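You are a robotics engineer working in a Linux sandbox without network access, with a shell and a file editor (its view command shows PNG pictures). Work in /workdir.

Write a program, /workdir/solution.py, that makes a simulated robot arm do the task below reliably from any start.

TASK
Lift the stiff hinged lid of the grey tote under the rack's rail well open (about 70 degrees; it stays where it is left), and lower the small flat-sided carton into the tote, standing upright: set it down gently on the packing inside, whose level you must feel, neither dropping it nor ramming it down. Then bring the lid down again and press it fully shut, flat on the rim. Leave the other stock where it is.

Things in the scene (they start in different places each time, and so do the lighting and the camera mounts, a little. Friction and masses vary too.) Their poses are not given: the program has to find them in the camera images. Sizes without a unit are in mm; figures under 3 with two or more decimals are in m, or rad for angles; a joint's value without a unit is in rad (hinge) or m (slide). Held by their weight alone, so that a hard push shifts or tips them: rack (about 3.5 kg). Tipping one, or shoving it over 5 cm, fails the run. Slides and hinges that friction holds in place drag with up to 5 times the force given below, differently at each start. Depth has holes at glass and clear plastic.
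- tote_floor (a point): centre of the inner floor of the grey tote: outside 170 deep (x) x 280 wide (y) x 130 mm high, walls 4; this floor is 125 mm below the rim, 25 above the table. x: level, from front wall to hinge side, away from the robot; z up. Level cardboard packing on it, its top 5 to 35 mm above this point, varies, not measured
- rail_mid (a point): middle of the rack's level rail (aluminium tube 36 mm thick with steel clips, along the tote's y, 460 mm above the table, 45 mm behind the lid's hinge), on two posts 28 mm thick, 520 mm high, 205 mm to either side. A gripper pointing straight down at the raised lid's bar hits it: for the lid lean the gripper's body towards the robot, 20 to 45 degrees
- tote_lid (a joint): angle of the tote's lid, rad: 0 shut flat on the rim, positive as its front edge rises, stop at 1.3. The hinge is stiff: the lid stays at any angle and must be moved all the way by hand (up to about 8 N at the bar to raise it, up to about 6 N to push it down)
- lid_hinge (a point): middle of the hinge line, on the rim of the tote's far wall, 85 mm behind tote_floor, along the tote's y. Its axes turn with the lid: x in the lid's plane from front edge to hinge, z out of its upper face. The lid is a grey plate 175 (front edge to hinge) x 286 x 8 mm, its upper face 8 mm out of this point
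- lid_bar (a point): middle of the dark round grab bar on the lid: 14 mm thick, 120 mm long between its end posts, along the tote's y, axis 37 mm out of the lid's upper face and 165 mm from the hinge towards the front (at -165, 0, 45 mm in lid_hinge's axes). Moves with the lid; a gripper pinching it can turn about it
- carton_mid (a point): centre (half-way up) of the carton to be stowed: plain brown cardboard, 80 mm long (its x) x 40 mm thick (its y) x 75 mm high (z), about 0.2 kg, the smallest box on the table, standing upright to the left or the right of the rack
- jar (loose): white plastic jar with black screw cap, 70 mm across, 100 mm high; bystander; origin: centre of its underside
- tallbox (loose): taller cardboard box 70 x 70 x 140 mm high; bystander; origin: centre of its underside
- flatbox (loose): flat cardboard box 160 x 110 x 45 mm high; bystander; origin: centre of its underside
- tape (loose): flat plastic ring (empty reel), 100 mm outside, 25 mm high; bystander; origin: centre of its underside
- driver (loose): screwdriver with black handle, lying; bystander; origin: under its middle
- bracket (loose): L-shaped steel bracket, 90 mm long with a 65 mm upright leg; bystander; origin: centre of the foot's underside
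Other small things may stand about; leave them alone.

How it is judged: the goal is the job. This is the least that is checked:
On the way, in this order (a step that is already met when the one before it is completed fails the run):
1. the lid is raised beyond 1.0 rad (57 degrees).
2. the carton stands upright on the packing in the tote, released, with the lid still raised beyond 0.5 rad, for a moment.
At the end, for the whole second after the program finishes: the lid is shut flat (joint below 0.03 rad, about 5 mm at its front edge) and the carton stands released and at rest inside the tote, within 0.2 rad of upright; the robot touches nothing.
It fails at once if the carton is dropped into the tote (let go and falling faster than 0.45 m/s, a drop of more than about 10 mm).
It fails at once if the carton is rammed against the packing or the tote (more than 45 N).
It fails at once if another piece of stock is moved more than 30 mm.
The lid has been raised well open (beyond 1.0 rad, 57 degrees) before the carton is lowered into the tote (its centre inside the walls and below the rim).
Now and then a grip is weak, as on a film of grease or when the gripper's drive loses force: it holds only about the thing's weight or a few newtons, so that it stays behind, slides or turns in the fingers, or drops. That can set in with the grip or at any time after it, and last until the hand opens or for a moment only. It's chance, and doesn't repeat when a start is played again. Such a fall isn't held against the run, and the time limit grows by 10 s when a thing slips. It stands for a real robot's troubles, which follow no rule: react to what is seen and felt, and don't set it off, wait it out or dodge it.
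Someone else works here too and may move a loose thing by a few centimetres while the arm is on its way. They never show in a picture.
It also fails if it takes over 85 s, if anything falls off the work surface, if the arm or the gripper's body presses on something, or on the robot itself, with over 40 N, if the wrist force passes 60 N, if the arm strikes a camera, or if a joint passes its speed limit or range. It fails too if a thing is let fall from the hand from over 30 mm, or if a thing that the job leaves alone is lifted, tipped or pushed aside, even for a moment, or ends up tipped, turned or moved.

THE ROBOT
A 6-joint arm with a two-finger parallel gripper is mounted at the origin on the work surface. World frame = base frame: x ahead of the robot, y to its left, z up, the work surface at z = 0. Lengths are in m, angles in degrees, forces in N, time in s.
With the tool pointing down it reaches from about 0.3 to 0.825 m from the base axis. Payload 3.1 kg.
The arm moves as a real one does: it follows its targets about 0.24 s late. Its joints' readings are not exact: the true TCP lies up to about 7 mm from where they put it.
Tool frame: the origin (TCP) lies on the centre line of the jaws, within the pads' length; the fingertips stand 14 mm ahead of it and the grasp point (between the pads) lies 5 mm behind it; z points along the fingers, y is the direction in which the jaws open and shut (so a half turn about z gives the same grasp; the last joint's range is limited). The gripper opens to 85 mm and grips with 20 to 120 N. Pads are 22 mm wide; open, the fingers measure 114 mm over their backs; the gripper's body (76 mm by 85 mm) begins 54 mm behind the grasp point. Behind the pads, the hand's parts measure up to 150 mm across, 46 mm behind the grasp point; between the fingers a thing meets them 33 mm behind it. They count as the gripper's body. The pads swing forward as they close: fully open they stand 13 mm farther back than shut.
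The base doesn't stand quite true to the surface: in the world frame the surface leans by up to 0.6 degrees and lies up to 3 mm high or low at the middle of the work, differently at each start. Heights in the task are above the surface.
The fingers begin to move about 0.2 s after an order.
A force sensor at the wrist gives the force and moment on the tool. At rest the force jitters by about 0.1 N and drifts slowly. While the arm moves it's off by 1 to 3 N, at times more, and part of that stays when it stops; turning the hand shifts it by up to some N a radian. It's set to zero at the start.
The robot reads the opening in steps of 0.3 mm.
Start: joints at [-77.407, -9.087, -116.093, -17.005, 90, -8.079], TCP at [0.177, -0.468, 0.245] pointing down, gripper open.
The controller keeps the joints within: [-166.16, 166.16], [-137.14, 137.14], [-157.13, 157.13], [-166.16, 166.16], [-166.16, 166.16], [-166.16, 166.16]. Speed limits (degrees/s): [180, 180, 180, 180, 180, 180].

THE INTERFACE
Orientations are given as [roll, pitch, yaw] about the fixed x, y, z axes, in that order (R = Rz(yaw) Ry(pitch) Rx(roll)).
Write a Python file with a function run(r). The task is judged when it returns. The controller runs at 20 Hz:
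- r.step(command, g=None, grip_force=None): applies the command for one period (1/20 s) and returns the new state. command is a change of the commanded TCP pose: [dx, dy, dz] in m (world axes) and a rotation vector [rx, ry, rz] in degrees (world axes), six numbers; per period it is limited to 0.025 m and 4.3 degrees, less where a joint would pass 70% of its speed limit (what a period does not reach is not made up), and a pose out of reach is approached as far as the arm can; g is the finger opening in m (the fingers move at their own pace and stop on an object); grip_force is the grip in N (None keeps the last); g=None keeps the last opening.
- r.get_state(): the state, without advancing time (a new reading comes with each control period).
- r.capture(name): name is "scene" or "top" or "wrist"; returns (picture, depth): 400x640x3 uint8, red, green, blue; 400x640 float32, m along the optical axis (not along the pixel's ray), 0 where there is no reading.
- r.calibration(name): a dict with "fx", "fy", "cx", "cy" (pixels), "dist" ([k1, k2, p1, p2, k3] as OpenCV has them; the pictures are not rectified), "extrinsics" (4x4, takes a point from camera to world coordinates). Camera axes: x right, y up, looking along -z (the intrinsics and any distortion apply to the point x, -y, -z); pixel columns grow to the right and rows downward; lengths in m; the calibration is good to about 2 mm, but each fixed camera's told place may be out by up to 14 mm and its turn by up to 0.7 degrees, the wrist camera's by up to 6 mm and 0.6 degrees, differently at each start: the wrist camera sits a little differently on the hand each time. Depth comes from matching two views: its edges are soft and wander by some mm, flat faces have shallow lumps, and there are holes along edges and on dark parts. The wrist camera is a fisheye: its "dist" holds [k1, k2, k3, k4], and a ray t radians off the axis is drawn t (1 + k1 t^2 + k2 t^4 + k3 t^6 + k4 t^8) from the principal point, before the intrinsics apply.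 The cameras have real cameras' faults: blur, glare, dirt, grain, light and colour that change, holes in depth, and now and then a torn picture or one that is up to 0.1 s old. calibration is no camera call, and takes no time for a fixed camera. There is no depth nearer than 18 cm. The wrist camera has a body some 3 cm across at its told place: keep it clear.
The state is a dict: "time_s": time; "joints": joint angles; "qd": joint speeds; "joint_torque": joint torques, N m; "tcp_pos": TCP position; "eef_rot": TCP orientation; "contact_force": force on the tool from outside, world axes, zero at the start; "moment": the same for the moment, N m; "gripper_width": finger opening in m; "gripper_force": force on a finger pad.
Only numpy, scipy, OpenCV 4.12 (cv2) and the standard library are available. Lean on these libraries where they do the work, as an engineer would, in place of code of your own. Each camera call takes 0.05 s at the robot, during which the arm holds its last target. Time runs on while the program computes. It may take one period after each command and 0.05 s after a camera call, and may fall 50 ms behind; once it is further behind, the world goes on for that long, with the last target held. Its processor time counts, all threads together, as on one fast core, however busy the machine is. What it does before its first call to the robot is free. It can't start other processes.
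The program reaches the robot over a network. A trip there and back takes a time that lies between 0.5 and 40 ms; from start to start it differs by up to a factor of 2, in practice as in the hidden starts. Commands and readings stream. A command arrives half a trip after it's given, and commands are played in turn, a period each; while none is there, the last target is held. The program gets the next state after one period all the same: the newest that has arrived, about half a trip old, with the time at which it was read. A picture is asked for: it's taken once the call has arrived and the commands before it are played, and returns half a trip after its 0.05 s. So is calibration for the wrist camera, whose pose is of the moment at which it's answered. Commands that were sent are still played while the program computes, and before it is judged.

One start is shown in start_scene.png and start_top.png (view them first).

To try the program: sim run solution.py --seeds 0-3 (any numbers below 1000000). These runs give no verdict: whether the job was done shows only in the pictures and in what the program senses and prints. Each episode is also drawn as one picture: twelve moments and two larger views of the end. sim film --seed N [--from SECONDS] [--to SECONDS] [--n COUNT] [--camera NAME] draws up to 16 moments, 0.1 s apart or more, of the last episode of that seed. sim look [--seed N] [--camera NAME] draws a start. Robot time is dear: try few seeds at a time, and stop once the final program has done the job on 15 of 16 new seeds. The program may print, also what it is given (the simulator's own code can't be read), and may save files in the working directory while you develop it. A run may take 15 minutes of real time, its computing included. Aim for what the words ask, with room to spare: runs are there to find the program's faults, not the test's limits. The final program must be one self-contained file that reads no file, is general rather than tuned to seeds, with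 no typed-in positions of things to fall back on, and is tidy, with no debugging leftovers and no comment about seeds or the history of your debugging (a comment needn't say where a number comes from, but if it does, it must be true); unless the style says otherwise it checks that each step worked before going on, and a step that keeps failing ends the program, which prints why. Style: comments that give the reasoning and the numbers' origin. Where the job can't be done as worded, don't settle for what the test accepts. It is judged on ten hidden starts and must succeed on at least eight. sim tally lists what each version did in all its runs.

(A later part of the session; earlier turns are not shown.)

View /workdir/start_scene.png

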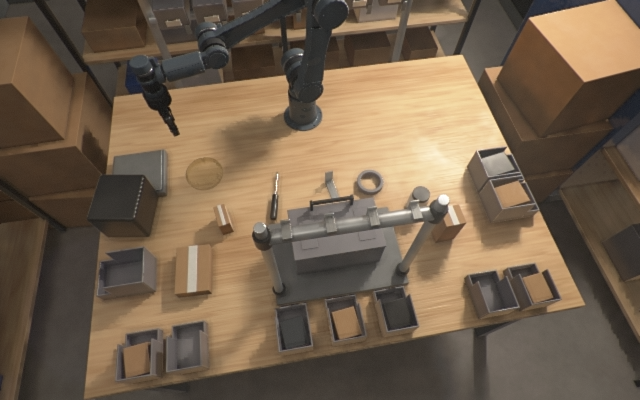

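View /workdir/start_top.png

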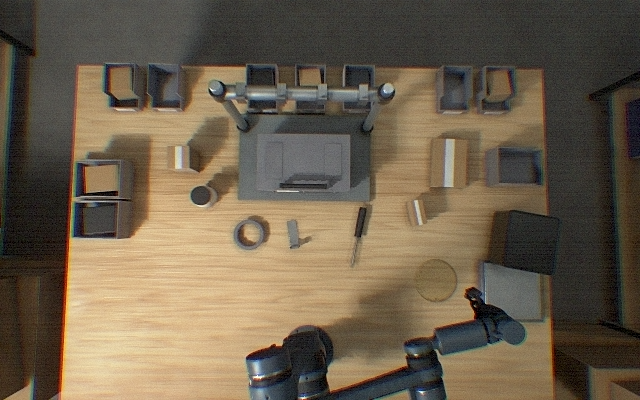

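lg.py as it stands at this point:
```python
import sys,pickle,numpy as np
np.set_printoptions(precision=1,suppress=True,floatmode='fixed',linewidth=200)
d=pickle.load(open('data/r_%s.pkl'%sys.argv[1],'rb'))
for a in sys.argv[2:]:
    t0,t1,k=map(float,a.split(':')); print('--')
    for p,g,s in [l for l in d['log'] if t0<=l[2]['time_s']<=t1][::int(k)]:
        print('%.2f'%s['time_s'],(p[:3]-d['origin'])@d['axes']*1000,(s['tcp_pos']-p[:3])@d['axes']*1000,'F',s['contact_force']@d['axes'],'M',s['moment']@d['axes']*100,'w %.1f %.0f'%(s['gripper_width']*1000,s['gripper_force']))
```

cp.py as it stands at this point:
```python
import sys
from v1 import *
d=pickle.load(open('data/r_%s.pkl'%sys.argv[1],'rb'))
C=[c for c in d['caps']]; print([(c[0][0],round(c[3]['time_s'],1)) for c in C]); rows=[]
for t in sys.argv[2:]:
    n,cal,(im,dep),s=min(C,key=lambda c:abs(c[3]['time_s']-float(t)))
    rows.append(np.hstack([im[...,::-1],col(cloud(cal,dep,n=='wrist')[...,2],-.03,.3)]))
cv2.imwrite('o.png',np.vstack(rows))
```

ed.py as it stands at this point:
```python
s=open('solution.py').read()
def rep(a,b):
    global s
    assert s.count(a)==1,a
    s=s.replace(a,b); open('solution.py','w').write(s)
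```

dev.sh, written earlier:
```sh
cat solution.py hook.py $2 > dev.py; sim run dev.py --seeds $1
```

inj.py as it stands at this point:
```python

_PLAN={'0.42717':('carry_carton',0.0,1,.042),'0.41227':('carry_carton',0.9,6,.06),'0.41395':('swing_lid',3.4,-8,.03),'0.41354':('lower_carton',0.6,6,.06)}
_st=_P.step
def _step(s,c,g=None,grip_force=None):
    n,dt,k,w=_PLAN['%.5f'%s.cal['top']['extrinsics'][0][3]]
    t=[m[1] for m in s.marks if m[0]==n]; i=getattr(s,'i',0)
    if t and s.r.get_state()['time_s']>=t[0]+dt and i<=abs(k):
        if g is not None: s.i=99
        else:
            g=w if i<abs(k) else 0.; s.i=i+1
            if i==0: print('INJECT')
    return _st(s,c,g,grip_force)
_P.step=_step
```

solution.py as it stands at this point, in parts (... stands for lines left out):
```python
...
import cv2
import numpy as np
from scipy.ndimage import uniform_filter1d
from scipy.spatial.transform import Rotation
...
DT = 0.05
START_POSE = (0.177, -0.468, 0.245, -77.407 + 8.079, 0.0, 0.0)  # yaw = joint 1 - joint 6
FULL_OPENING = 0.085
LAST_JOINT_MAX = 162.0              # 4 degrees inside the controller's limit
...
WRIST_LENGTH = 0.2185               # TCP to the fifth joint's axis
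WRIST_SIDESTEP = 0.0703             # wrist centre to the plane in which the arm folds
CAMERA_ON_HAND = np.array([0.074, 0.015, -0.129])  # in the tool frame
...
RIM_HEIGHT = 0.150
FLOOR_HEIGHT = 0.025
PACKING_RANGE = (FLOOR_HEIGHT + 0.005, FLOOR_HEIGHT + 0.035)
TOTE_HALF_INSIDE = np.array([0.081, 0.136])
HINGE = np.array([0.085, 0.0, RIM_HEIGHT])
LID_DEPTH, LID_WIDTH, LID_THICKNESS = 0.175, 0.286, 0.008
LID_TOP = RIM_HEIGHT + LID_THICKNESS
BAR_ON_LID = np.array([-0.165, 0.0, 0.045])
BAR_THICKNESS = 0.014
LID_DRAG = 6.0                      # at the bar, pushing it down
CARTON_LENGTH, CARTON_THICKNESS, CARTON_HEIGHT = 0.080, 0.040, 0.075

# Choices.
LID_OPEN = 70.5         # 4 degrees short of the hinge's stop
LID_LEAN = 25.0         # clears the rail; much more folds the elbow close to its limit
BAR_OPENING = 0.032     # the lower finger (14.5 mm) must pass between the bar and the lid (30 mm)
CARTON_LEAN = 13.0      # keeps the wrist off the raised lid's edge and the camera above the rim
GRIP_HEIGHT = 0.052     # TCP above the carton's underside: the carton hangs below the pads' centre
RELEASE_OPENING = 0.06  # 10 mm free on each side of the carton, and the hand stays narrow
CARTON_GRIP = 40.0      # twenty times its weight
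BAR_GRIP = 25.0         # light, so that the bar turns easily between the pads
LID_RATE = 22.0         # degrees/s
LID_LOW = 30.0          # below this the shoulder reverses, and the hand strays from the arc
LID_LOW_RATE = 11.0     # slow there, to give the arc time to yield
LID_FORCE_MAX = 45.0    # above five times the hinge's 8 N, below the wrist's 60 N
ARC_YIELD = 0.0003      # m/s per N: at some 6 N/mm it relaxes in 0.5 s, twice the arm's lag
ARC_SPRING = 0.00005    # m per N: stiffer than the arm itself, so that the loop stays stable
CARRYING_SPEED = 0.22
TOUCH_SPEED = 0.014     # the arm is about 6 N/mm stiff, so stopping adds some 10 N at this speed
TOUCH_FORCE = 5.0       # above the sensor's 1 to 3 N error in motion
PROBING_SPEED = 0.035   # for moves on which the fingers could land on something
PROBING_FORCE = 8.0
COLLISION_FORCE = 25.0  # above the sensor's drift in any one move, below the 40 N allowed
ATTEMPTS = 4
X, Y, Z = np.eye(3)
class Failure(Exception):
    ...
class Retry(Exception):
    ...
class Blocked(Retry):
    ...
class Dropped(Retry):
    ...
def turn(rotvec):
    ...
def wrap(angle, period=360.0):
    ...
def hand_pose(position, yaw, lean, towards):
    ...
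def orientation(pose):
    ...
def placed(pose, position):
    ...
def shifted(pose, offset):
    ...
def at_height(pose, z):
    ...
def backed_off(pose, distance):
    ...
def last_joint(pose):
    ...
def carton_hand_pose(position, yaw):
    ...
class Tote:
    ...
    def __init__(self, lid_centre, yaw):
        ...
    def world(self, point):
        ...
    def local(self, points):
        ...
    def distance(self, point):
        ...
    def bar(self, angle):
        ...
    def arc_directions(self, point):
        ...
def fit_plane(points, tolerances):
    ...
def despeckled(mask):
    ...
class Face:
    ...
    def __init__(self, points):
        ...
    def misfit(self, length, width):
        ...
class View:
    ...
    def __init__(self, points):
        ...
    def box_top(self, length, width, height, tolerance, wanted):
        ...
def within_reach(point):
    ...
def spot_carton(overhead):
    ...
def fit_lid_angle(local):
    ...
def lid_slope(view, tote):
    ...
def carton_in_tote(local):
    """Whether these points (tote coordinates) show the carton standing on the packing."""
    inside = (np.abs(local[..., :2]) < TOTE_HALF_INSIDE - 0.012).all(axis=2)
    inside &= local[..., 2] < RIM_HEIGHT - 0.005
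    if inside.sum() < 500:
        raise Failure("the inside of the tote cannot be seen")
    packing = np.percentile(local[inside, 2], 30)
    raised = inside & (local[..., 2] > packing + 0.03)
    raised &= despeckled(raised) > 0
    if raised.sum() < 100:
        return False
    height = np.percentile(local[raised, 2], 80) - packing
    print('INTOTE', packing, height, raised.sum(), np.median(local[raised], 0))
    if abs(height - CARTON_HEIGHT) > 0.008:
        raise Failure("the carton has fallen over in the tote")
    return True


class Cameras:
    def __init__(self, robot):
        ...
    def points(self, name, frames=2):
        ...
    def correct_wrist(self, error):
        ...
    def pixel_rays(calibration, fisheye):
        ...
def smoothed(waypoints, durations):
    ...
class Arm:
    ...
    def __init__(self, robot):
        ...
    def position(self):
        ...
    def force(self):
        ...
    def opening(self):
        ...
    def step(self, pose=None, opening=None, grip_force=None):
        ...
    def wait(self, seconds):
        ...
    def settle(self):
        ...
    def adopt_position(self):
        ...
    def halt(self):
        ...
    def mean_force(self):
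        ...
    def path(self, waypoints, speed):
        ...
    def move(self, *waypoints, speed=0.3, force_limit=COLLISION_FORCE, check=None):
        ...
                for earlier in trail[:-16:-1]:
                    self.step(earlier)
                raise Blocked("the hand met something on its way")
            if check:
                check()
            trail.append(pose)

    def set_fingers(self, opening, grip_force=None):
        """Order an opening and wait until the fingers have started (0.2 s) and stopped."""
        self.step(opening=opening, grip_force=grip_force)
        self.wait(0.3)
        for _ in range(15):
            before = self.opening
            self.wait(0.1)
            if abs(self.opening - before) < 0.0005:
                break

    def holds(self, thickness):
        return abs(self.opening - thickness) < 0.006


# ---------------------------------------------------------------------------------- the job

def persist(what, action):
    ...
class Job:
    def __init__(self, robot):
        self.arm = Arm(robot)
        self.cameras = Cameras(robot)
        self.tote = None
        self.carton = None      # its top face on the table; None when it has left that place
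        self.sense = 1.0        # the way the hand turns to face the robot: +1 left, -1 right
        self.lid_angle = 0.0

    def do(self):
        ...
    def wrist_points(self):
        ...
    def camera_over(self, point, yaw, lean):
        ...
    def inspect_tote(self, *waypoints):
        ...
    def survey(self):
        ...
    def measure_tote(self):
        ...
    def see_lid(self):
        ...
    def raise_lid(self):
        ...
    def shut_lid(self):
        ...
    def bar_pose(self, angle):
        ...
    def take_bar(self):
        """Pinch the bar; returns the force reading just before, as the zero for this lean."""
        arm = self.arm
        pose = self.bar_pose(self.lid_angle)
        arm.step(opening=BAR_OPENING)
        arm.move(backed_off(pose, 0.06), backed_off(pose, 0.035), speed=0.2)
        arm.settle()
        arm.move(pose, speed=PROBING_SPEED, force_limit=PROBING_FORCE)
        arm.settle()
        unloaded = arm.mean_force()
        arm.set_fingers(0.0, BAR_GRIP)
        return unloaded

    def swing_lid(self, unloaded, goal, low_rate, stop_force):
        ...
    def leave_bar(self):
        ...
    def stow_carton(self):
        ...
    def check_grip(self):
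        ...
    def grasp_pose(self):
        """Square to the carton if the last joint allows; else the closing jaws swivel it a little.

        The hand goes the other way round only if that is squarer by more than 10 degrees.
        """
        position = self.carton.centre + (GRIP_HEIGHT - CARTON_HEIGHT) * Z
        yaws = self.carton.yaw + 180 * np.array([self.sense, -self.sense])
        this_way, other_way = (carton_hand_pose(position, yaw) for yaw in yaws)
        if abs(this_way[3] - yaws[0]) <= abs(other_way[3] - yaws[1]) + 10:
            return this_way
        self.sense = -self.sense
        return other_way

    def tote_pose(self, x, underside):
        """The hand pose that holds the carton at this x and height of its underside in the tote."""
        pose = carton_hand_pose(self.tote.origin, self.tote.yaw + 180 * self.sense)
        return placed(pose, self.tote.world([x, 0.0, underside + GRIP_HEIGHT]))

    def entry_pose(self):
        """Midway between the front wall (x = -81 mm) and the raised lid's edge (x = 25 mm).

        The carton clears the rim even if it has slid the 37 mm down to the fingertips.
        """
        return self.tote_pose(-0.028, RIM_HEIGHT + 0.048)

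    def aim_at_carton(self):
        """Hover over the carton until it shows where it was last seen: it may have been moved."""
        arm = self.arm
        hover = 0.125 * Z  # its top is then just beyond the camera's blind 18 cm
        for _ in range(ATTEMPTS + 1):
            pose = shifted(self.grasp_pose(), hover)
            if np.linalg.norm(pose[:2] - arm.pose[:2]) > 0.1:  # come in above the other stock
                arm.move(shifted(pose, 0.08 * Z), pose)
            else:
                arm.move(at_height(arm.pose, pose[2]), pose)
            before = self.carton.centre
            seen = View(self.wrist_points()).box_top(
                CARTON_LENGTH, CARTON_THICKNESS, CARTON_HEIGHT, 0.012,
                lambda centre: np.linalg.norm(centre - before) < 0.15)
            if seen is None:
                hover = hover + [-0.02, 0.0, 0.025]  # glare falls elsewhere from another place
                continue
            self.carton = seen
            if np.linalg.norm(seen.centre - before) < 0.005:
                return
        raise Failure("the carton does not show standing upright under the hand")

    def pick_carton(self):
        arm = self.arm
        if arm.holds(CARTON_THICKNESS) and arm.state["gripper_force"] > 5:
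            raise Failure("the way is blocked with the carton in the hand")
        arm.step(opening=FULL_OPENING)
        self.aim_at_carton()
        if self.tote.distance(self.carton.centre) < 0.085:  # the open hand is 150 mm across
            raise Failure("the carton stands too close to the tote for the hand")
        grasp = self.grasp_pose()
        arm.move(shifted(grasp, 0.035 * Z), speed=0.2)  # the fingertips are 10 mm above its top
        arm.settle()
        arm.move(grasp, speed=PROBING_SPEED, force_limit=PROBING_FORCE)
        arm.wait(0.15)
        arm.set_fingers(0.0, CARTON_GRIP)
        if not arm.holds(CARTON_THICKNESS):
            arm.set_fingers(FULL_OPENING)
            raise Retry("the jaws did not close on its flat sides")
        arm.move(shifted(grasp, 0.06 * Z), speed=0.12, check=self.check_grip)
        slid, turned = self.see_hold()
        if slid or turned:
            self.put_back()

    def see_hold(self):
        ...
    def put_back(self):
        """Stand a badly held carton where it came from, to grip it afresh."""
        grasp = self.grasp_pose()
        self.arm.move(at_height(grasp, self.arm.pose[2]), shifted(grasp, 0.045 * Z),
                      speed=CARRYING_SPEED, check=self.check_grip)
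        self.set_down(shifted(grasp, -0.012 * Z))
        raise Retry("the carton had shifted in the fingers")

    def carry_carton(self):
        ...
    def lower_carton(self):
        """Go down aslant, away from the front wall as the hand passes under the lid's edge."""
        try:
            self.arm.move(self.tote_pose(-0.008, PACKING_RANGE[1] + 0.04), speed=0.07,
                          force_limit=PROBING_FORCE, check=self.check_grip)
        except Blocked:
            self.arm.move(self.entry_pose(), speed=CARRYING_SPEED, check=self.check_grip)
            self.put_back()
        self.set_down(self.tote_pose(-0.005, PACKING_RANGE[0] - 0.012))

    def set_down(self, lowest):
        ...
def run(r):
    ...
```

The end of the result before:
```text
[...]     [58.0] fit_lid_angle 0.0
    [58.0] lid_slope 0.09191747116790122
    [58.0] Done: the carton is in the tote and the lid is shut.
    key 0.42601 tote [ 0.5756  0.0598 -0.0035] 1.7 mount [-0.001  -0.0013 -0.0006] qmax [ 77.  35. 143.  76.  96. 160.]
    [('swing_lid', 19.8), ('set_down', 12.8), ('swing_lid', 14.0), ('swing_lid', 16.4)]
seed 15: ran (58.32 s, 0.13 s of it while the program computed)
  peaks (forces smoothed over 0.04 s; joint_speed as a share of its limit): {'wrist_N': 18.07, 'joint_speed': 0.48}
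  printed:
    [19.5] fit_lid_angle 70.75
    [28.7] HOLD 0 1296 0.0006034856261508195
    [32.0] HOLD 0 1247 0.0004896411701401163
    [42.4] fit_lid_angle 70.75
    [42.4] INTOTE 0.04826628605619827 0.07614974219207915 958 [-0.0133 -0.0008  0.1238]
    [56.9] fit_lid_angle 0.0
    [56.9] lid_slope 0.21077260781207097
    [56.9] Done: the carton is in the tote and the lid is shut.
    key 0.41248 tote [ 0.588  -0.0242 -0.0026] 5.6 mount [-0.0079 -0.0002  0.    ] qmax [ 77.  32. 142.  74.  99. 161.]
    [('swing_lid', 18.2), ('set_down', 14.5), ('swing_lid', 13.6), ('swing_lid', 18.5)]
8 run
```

```bash
cd /workdir; python3 - <<'E'
import pickle,numpy as np
np.set_printoptions(precision=1,suppress=True,linewidth=200)
d=pickle.load(open('data/r_0.40712.pkl','rb')); print(d['marks'])
q=np.array([l[2]['qd'] for l in d['log']]); a=np.abs(np.diff(q,axis=0)).max(1)
for i in sorted(np.argsort(-a)[:6]): s=d['log'][i+1][2]; print(s['time_s'],q[i],q[i+1],s['gripper_width'],s['contact_force'])
from solution import *
for k in ('0.43022','0.40712'):
  d=pickle.load(open('data/r_%s.pkl'%k,'rb'))
  class R:
    def calibration(s,n): return s.c[1]
    def capture(s,n): return s.c[2]
  r=R(); C=Cameras(r); C.mount_error=d['mount']
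  for c in d['caps']:
    if 21<c[3]['time_s']<26: r.c=c; f=View(C.points('wrist')).box_top(.08,.04,.075,.012,within_reach); print(f.centre*1e3,f.length,f.width,f.yaw)
  print([l[0]*[1e3,1e3,1e3,1,1,1] for l in d['log'] if l[2]['time_s']>27.5][0])
E
python3 lg.py 0.40712 11.4:12.2:1 27:28.2:1; python3 cp.py 0.43022 24.3 29.4 >/dev/null
```

View /workdir/o.png

```text
[('do', 0.0), ('measure_tote', 0.25), ('raise_lid', 7.7917), ('swing_lid', 12.0917), ('leave_bar', 17.1917), ('stow_carton', 19.9167), ('pick_carton', 19.9167), ('carry_carton', 29.3417), ('lower_carton', 32.8667), ('set_down', 34.6167), ('shut_lid', 42.3417), ('swing_lid', 46.5917), ('swing_lid', 51.3917), ('leave_bar', 54.1417)]
0.95 [  1.2 -11.5  23.1  33.6   0.1   8.3] [  9.1 -13.2  17.6  29.9 -24.4  12.1] 0.08544900000000001 [-0.6 -0.7  1.5]
1.0 [  9.1 -13.2  17.6  29.9 -24.4  12.1] [ 12.7 -16.5  10.3  25.8   1.3  16.4] 0.08544900000000001 [-1.9  0.8  0.2]
3.35 [16.4 13.6 10.1 -6.1 -1.3 15.9] [  8.8  10.9   8.7  -6.  -21.9  11.4] 0.08544900000000001 [ 0.2  4.1 -0.1]
3.4 [  8.8  10.9   8.7  -6.  -21.9  11.4] [ 4.7  8.2  6.2 -4.1 -1.3  8.3] 0.08544900000000001 [0.7 0.3 0.3]
27.6167 [ 0.1  0.1  0.  -0.1  0.1  0. ] [ -0.4   0.7  -0.5   0.2   1.4 -28.7] 0.039312 [ 0.7  1.  -0.4]
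27.6667 [ -0.4   0.7  -0.5   0.2   1.4 -28.7] [ 0.   0.6 -0.  -0.8 -0.1 -0. ] 0.039312 [0.9 1.5 1.8]
[477.6 365.2  72.9] 0.08305627587959807 0.041602195269041804 28.06026840209961
[477.1 365.3  73.1] 0.08227350973262339 0.041591426424610015 28.015363693237305
[477.5 365.1  72.5] 0.08359895260789046 0.04184880619131165 27.357908248901367
[477.5 365.4  72.5] 0.08381212484872205 0.04195361552487641 27.280475616455078
[477.8 365.3  49.5 192.7   2.9 -12.7]
[470.6 379.   74.3] 0.0837413032935023 0.04195545890200797 27.49834442138672
[470.7 379.8  74.6] 0.08439857948091718 0.04169522855043602 27.854888916015625
[470.7 379.1  74. ] 0.08349042071617402 0.042279724306290296 28.711441040039062
[471. 379.  74.] 0.08349035346365496 0.04161952006491434 28.534236907958984
[470.9 379.   51.  194.2   3.2 -12.6]
--
11.44 [-79.2  -0.0 193.2] [-0.2  0.9 -0.2] F [ 1.1 -0.2  0.6] M [ 1.2 35.1 -2.4] w 31.9 0
11.49 [-79.2  -0.0 193.2] [-0.1  0.9 -0.2] F [ 1.1 -0.1  0.5] M [ 1.4 36.6 -2.4] w 31.9 0
11.54 [-79.2  -0.0 193.2] [-0.1  0.9 -0.2] F [ 1.3 -0.1  0.5] M [ 2.9 35.9 -3.0] w 31.9 0
11.59 [-79.2  -0.0 193.2] [-0.0  0.9 -0.1] F [ 1.3 -0.0  0.7] M [ 1.7 35.5 -1.9] w 31.9 0
11.64 [-79.2  -0.0 193.2] [ 0.0  0.8 -0.1] F [ 1.3 -0.0  0.6] M [ 0.7 35.7 -2.3] w 31.9 0
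11.69 [-79.2  -0.0 193.2] [ 0.0  0.8 -0.1] F [1.3 0.0 0.5] M [ 1.4 36.2 -2.3] w 31.9 0
11.74 [-79.2  -0.0 193.2] [ 0.1  0.8 -0.1] F [1.2 0.1 0.5] M [ 0.8 35.6 -1.4] w 31.9 0
11.79 [-79.2  -0.0 193.2] [ 0.1  0.8 -0.1] F [1.1 0.2 0.6] M [ 1.5 35.7 -1.7] w 31.4 0
11.84 [-79.2  -0.0 193.2] [ 0.1  0.8 -0.1] F [ 1.2 -0.0  0.5] M [ 1.0 36.6 -2.1] w 24.8 0
11.89 [-79.2  -0.0 193.2] [ 0.1  0.8 -0.1] F [1.3 0.1 0.5] M [ 1.2 36.7 -3.3] w 17.5 0
11.94 [-79.2  -0.0 193.2] [-0.3  0.7 -0.8] F [-19.6   2.2  -0.0] M [ 33.4 415.7  15.3] w 12.8 27
11.99 [-79.2  -0.0 193.2] [-0.2  0.6 -0.7] F [-2.2 -0.2 -1.7] M [ -9.0 106.7  -2.8] w 12.8 25
12.04 [-79.2  -0.0 193.2] [-0.2  0.6 -0.6] F [-3.3  0.1 -2.6] M [  0.2 139.6   0.8] w 12.8 25
12.09 [-79.2  -0.0 193.2] [-0.2  0.6 -0.7] F [-3.0  0.1 -2.2] M [ -0.6 129.0   1.9] w 12.8 25
12.14 [-79.2  -0.0 193.2] [-0.2  0.6 -0.7] F [-3.2  0.2 -2.2] M [  1.5 133.3   0.7] w 12.8 25
12.19 [-79.3  -0.0 193.5] [-0.1  0.6 -0.9] F [-3.2  0.2 -2.2] M [  3.0 131.8   1.4] w 12.8 25
--
27.02 [-110.8  389.1   49.1] [-0.2  0.6  0.0] F [0.6 1.0 0.3] M [-8.9 17.7  0.4] w 84.9 0
27.07 [-110.8  389.1   49.1] [-0.2  0.6 -0.1] F [0.5 1.0 0.3] M [-9.5 17.2 -0.3] w 84.9 0
27.12 [-110.8  389.1   49.1] [-0.2  0.6 -0.2] F [0.4 1.1 0.4] M [-8.4 17.4 -0.0] w 84.4 0
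27.17 [-110.8  389.1   49.1] [-0.1  0.6 -0.2] F [0.5 1.1 0.3] M [-7.8 17.9  1.2] w 78.4 0
27.22 [-110.8  389.1   49.1] [-0.2  0.6 -0.3] F [0.3 1.1 0.3] M [-8.2 17.9  0.7] w 71.5 0
27.27 [-110.8  389.1   49.1] [-0.2  0.6 -0.3] F [0.6 1.1 0.3] M [-7.8 18.9  0.4] w 64.7 0
27.32 [-110.8  389.1   49.1] [-0.2  0.6 -0.3] F [0.6 1.1 0.1] M [-8.6 18.0  0.5] w 57.3 0
27.37 [-110.8  389.1   49.1] [-0.0  0.4 -0.3] F [0.7 0.5 0.5] M [-19.8  15.9  -1.5] w 50.0 0
27.42 [-110.8  389.1   49.1] [ 0.1  0.5 -0.1] F [0.1 1.6 1.5] M [-1.9 18.1  1.7] w 42.3 8
27.47 [-110.8  389.1   49.1] [0.3 0.5 0.2] F [0.2 0.6 4.4] M [-0.8  5.2  2.7] w 40.4 38
27.52 [-110.8  389.1   49.1] [0.3 0.5 0.2] F [0.2 0.8 2.9] M [-2.8 15.8  2.6] w 40.4 38
27.57 [-110.8  389.1   49.1] [0.3 0.5 0.2] F [0.1 0.9 3.2] M [ 2.5 14.4  3.2] w 40.4 38
27.62 [-110.8  389.1   49.1] [0.3 0.3 0.1] F [ 0.8  1.0 -0.4] M [-13.9   8.9   4.7] w 39.3 45
27.67 [-110.8  389.1   49.1] [ 0.3  0.4 -0.0] F [0.9 1.4 1.8] M [ 2.4 -4.7  2.9] w 39.3 46
27.72 [-110.8  389.1   49.1] [ 0.2  0.3 -0.1] F [ 0.8  1.1 -0.1] M [-6.8 11.4  1.5] w 39.9 15
27.77 [-110.8  389.1   49.1] [ 0.2  0.3 -0.2] F [0.8 1.3 0.1] M [-4.0  9.0  2.1] w 39.9 12
27.82 [-110.8  389.1   49.1] [ 0.2  0.3 -0.2] F [0.9 1.2 0.2] M [-3.5  6.8  1.7] w 39.9 12
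27.87 [-110.8  389.1   49.1] [ 0.2  0.3 -0.1] F [0.8 1.2 0.1] M [-6.2  9.2  2.7] w 39.9 12
27.92 [-110.8  389.1   50.0] [ 0.2  0.3 -1.0] F [0.9 1.2 0.3] M [-4.1  9.0  2.3] w 39.9 12
27.97 [-110.8  389.1   51.7] [ 0.2  0.3 -2.7] F [0.9 1.2 0.3] M [-5.5  8.7  1.3] w 39.9 12
28.02 [-110.8  389.1   54.3] [ 0.2  0.3 -5.3] F [1.0 1.2 0.3] M [-4.5  8.9  1.6] w 39.9 12
28.07 [-110.8  389.1   57.7] [ 0.2  0.3 -8.7] F [0.9 1.2 0.2] M [-4.8  7.9  1.3] w 39.9 12
28.12 [-110.8  389.1   62.0] [ -0.1   0.2 -13.2] F [1.2 2.0 0.6] M [12.2  4.5  4.6] w 39.9 12
28.17 [-110.8  389.1   67.1] [ -0.6  -0.2 -18.2] F [ 0.4  1.0 -1.7] M [-6.9 22.1  0.7] w 39.9 12
```

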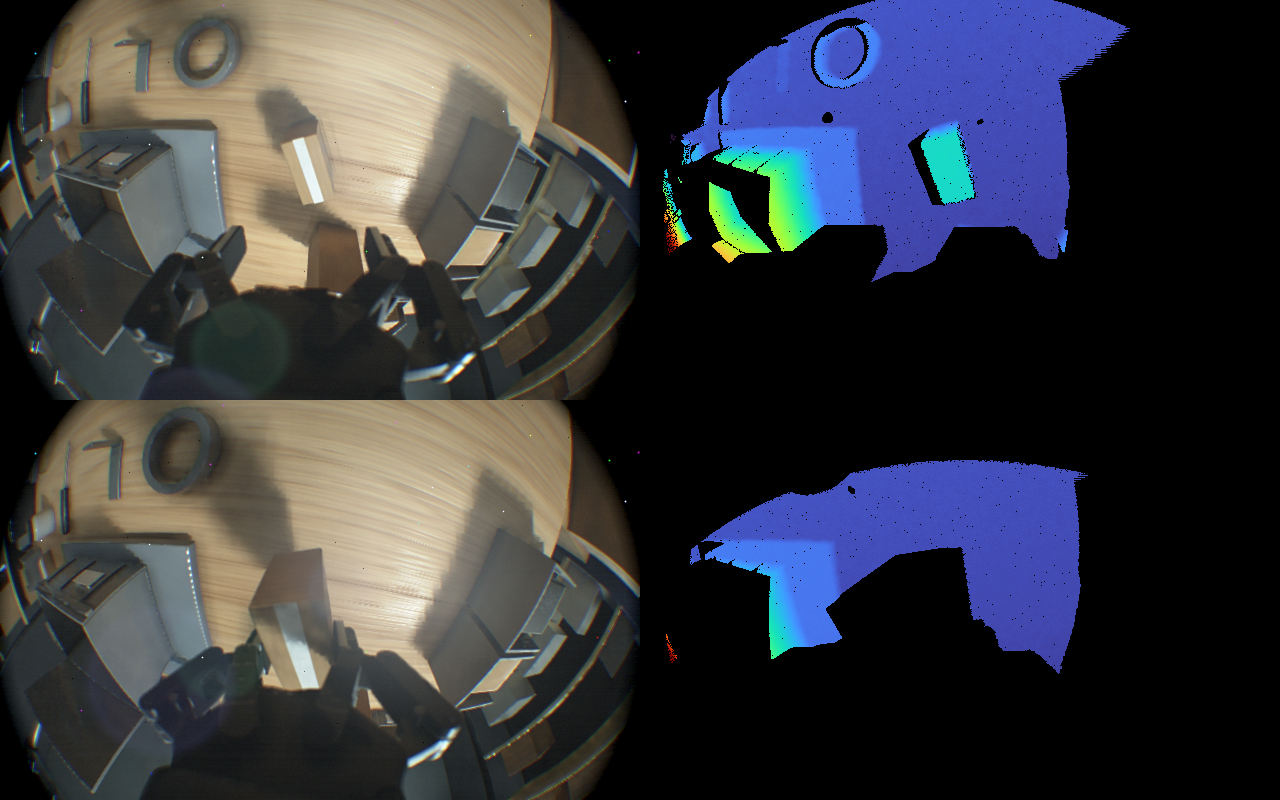

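```bash
cd /workdir; python3 - <<'E'
from ed import rep
import ed
a=ed.s.index('        """Square to the carton'); b=ed.s.index("    def tote_pose")
rep(ed.s[a:b],'''        """Square to the carton, since jaws that close askew wedge it crooked.

        Where the last joint cannot bring the camera to the robot's side, the hand takes the
        carton half a turn round and turns on the way. That choice is kept, so that noise in the
        carton's yaw cannot swing the hand to and fro.
        """
        position = self.carton.centre + (GRIP_HEIGHT - CARTON_HEIGHT) * Z
        yaw = self.carton.yaw + 180 * self.sense
        pose = carton_hand_pose(position, yaw)
        self.half_turned |= abs(pose[3] - yaw) > 1
        return carton_hand_pose(position, self.carton.yaw) if self.half_turned else pose

''')
rep("        self.lid_angle = 0.0\n","        self.half_turned = False\n        self.lid_angle = 0.0\n")
rep("            if np.linalg.norm(seen.centre - before) < 0.005:\n","            turn_left = abs(self.grasp_pose()[3] - pose[3])\n            if np.linalg.norm(seen.centre - before) < 0.005 and turn_left < 10:\n".replace("turn_left","yaw_error"))
rep("CARTON_LEAN = 13.0      # keeps the wrist off the raised lid's edge and the camera above the rim\nGRIP_HEIGHT = 0.052     # TCP above the carton's underside: the carton hangs below the pads' centre\n",
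"CARTON_LEAN = 11.0      # keeps the wrist off the raised lid's edge\nGRIP_HEIGHT = 0.057     # TCP above the carton's underside; puts the camera 30 mm over the tall box\n")
rep("slid the 37 mm","slid the 32 mm"); rep("RIM_HEIGHT + 0.048","RIM_HEIGHT + 0.043")
rep("self.tote_pose(-0.008, PACKING_RANGE[1] + 0.04)","self.tote_pose(-0.012, PACKING_RANGE[1] + 0.036)")
rep("self.tote_pose(-0.005,","self.tote_pose(-0.008,")
rep('''lid's edge."""
        try:
            self.arm.move(self.tote_pose''','''lid's edge.

        The slow part starts above where a carton held by its very top meets the highest packing.
        """
        try:
            self.arm.move(self.tote_pose''')
rep("shifted(grasp, 0.035 * Z), speed=0.2)  # the fingertips are 10 mm above its top","shifted(grasp, 0.032 * Z), speed=0.2)  # the open fingertips are 10 mm above it")
rep("shifted(grasp, 0.045 * Z)","shifted(grasp, 0.04 * Z)")
rep("arm.set_fingers(0.0, BAR_GRIP)","arm.pinch(BAR_THICKNESS, BAR_GRIP)")
rep("arm.set_fingers(0.0, CARTON_GRIP)","arm.pinch(CARTON_THICKNESS, CARTON_GRIP)")
rep("    def set_fingers(self, opening, grip_force=None):","    def set_fingers(self, opening):")
rep("        self.step(opening=opening, grip_force=grip_force)\n","        self.step(opening=opening)\n")
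rep("    def holds(",'''    def pinch(self, thickness, grip_force):
        """Close slowly over the last 12 mm, so that the pads do not strike the thing."""
        opening = self.opening
        while opening > thickness - 0.002:
            opening -= 0.006 if opening > thickness + 0.012 else 0.002
            self.step(opening=opening, grip_force=grip_force)
        self.set_fingers(0.0)

    def holds(''')
rep("if abs(height - CARTON_HEIGHT) > 0.008:","if abs(height - CARTON_HEIGHT) > 0.004:  # on its end it would be 5 mm higher")
E
sed -i "s/^_PLAN=.*/_PLAN={'0.42717':('pick_carton',7.9,20,.06),'0.41227':('pick_carton',8.8,1,.043),'0.43022':('none',0,1,0),'0.40712':('none',0,1,0)}/" inj.py
python3 - <<'E'
s=open('/workdir/inj.py').read()
s=s.replace("    if t and s.r.get_state()['time_s']>=t[0]+dt and i<=abs(k):","    st=s.r.get_state()\n    if t and (i or st['gripper_force']>20 and s.job.arm.pose[2]>dt) and i<=abs(k):").replace("7.9,20","0.066,20").replace("8.8,1,","0.108,1,")
open('/workdir/inj.py','w').write(s)
E
sh dev.sh 0,1,9,12 inj.py | grep -v -E "\] (lid) \[|drawn"
```

```text
seed 0: ran (65.87 s, 0.08 s of it while the program computed)
  peaks (forces smoothed over 0.04 s; joint_speed as a share of its limit): {'wrist_N': 16.71, 'joint_speed': 0.48}
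  printed:
    [0.2] box [ 0.6106  0.0274  0.1673  0.279   0.1723 89.3399]
    [0.2] box [  0.5014   0.3666   0.084    0.0777   0.0443 -23.5042]
    [20.2] fit_lid_angle 71.75
    [23.0] box [  0.4907   0.3677   0.0794   0.0847   0.0416 -16.4584]
    [24.2] box [  0.4907   0.367    0.079    0.0855   0.0408 -17.0539]
    [28.1] INJECT
    [29.4] HOLD 368 772 0.013648173529784063
    [29.5] picking the carton up: the carton has slipped from the fingers
    [30.9] box [  0.4883   0.3666   0.0789   0.0843   0.0409 -16.9943]
    [36.2] HOLD 0 1209 0.00034372764866309746
    [39.4] HOLD 0 1112 -0.0006484175928445912
    [49.8] fit_lid_angle 71.5
    [49.8] INTOTE 0.04023447289684103 0.07586828744218696 948 [-0.0174 -0.0003  0.1152]
    [64.5] fit_lid_angle 0.0
    [64.5] lid_slope 0.10737453410135098
    [64.5] Done: the carton is in the tote and the lid is shut.
    key 0.42717 tote [0.6046 0.0277 0.0028] -1.2 mount [-0.0016 -0.0026 -0.0008] qmax [ 77.  30. 139.  75.  96. 161.]
    do@0.0 measure_tote@0.2 raise_lid@7.8 swing_lid@12.4 leave_bar@17.5 stow_carton@20.2 pick_carton@20.2 pick_carton@29.5 carry_carton@36.2 lower_carton@39.4 set_down@41.1 shut_lid@49.8 swing_lid@54.3 swing_lid@59.1 leave_bar@61.8
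    [('swing_lid', 18.4), ('set_down', 15.7), ('swing_lid', 13.1), ('swing_lid', 16.6)]
seed 1: ran (68.32 s, 0.08 s of it while the program computed)
  peaks (forces smoothed over 0.04 s; joint_speed as a share of its limit): {'wrist_N': 17.34, 'joint_speed': 0.48}
  printed:
    [0.2] box [  0.5821   0.0164   0.1546   0.2798   0.1765 -88.4454]
    [0.2] box [ 0.4513 -0.338   0.0662  0.0811  0.0418 19.491 ]
    [19.9] fit_lid_angle 71.0
    [22.9] box [ 0.4669 -0.3561  0.0729  0.085   0.0426 20.3708]
    [24.1] box [ 0.466  -0.3566  0.0726  0.0828  0.0416 20.2231]
    [28.5] INJECT
    [29.4] HOLD 194 955 0.007677433335290196
    [32.9] picking the carton up: the carton had shifted in the fingers
    [34.5] box [ 0.4672 -0.3562  0.0722  0.0851  0.0415 20.3249]
    [39.8] HOLD 0 1186 0.0005859586291787969
    [43.1] HOLD 0 1142 7.354406362085342e-05
    [52.4] fit_lid_angle 71.0
    [52.4] INTOTE 0.05627181919424787 0.07640135024072742 1018 [-0.0181 -0.0023  0.1319]
    [66.9] fit_lid_angle 0.0
    [66.9] lid_slope 0.23903350711220994
    [66.9] Done: the carton is in the tote and the lid is shut.
    key 0.41227 tote [ 0.599  -0.0019 -0.0037] 3.3 mount [-0.0067 -0.0018 -0.0005] qmax [ 78.  25. 140.  74. 101. 161.]
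    do@0.0 measure_tote@0.2 raise_lid@7.6 swing_lid@12.2 leave_bar@17.3 stow_carton@19.9 pick_carton@19.9 set_down@29.8 pick_carton@32.9 carry_carton@39.8 lower_carton@43.1 set_down@44.9 shut_lid@52.4 swing_lid@56.9 swing_lid@61.6 leave_bar@64.1
    [('swing_lid', 18.2), ('set_down', 2.0), ('set_down', 16.7), ('swing_lid', 15.9), ('swing_lid', 17.3)]
seed 9: ran (60.8 s, 0.07 s of it while the program computed)
  peaks (forces smoothed over 0.04 s; joint_speed as a share of its limit): {'wrist_N': 17.59, 'joint_speed': 0.51}; upsets: ['carton was moved 22 mm at 22.8 s']
  printed:
    [0.2] box [  0.6081   0.0165   0.1652   0.2765   0.1725 -87.1959]
    [0.2] box [ 0.5139  0.3754  0.0761  0.0828  0.0457 31.5399]
    [20.5] fit_lid_angle 71.25
    [23.4] box [ 0.4775  0.3639  0.0724  0.0835  0.0417 27.3984]
    [24.7] box [ 0.4773  0.3639  0.0723  0.0826  0.0415 28.115 ]
    [29.9] HOLD 0 1271 -0.0017142012408556812
    [33.8] HOLD 0 1169 -0.0012328471878
    [44.7] fit_lid_angle 71.25
    [44.7] INTOTE 0.03233342106657854 0.07587490192548818 982 [-0.0135  0.0013  0.1073]
    [59.4] fit_lid_angle 0.0
    [59.4] lid_slope 0.14840092252503023
    [59.4] Done: the carton is in the tote and the lid is shut.
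    key 0.43022 tote [ 0.5966  0.0117 -0.0012] 4.3 mount [0.0012 0.002  0.0005] qmax [ 78.  30. 140.  75. 100. 161.]
    do@0.0 measure_tote@0.2 raise_lid@7.9 swing_lid@12.6 leave_bar@17.7 stow_carton@20.5 pick_carton@20.5 carry_carton@29.9 lower_carton@33.8 set_down@35.6 shut_lid@44.7 swing_lid@49.3 swing_lid@54.0 leave_bar@56.7
    [('swing_lid', 17.0), ('set_down', 11.8), ('swing_lid', 15.3), ('swing_lid', 17.2)]
seed 12: ran (58.95 s, 0.12 s of it while the program computed)
  peaks (forces smoothed over 0.04 s; joint_speed as a share of its limit): {'wrist_N': 17.14, 'joint_speed': 0.52}
  printed:
    [0.2] box [  0.5855   0.0021   0.1549   0.2761   0.1731 -89.7234]
    [0.2] box [ 0.4796  0.3863  0.0655  0.0797  0.0446 28.201 ]
    [20.2] fit_lid_angle 71.5
    [23.3] box [ 0.4726  0.3778  0.0744  0.0829  0.0417 28.6624]
    [24.4] box [ 0.4735  0.3781  0.074   0.0818  0.0417 28.313 ]
    [29.6] HOLD 0 1275 -0.0012646755189960404
    [33.6] HOLD 0 1192 -0.0007632929861446786
    [42.7] fit_lid_angle 71.25
    [42.7] INTOTE 0.05585083131925052 0.07601331040793481 1088 [-0.0136 -0.0002  0.1311]
    [57.5] fit_lid_angle 0.0
    [57.5] lid_slope 0.08875531687312319
    [57.5] Done: the carton is in the tote and the lid is shut.
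    key 0.40712 tote [ 0.5871 -0.0085  0.0019] 0.8 mount [-0.0027  0.0025  0.0007] qmax [ 77.  31. 142.  74. 100. 161.]
    do@0.0 measure_tote@0.2 raise_lid@7.8 swing_lid@12.4 leave_bar@17.5 stow_carton@20.2 pick_carton@20.2 carry_carton@29.6 lower_carton@33.6 set_down@35.3 shut_lid@42.7 swing_lid@47.2 swing_lid@52.0 leave_bar@54.8
    [('swing_lid', 18.3), ('set_down', 15.1), ('swing_lid', 14.3), ('swing_lid', 16.8)]
4 run
```

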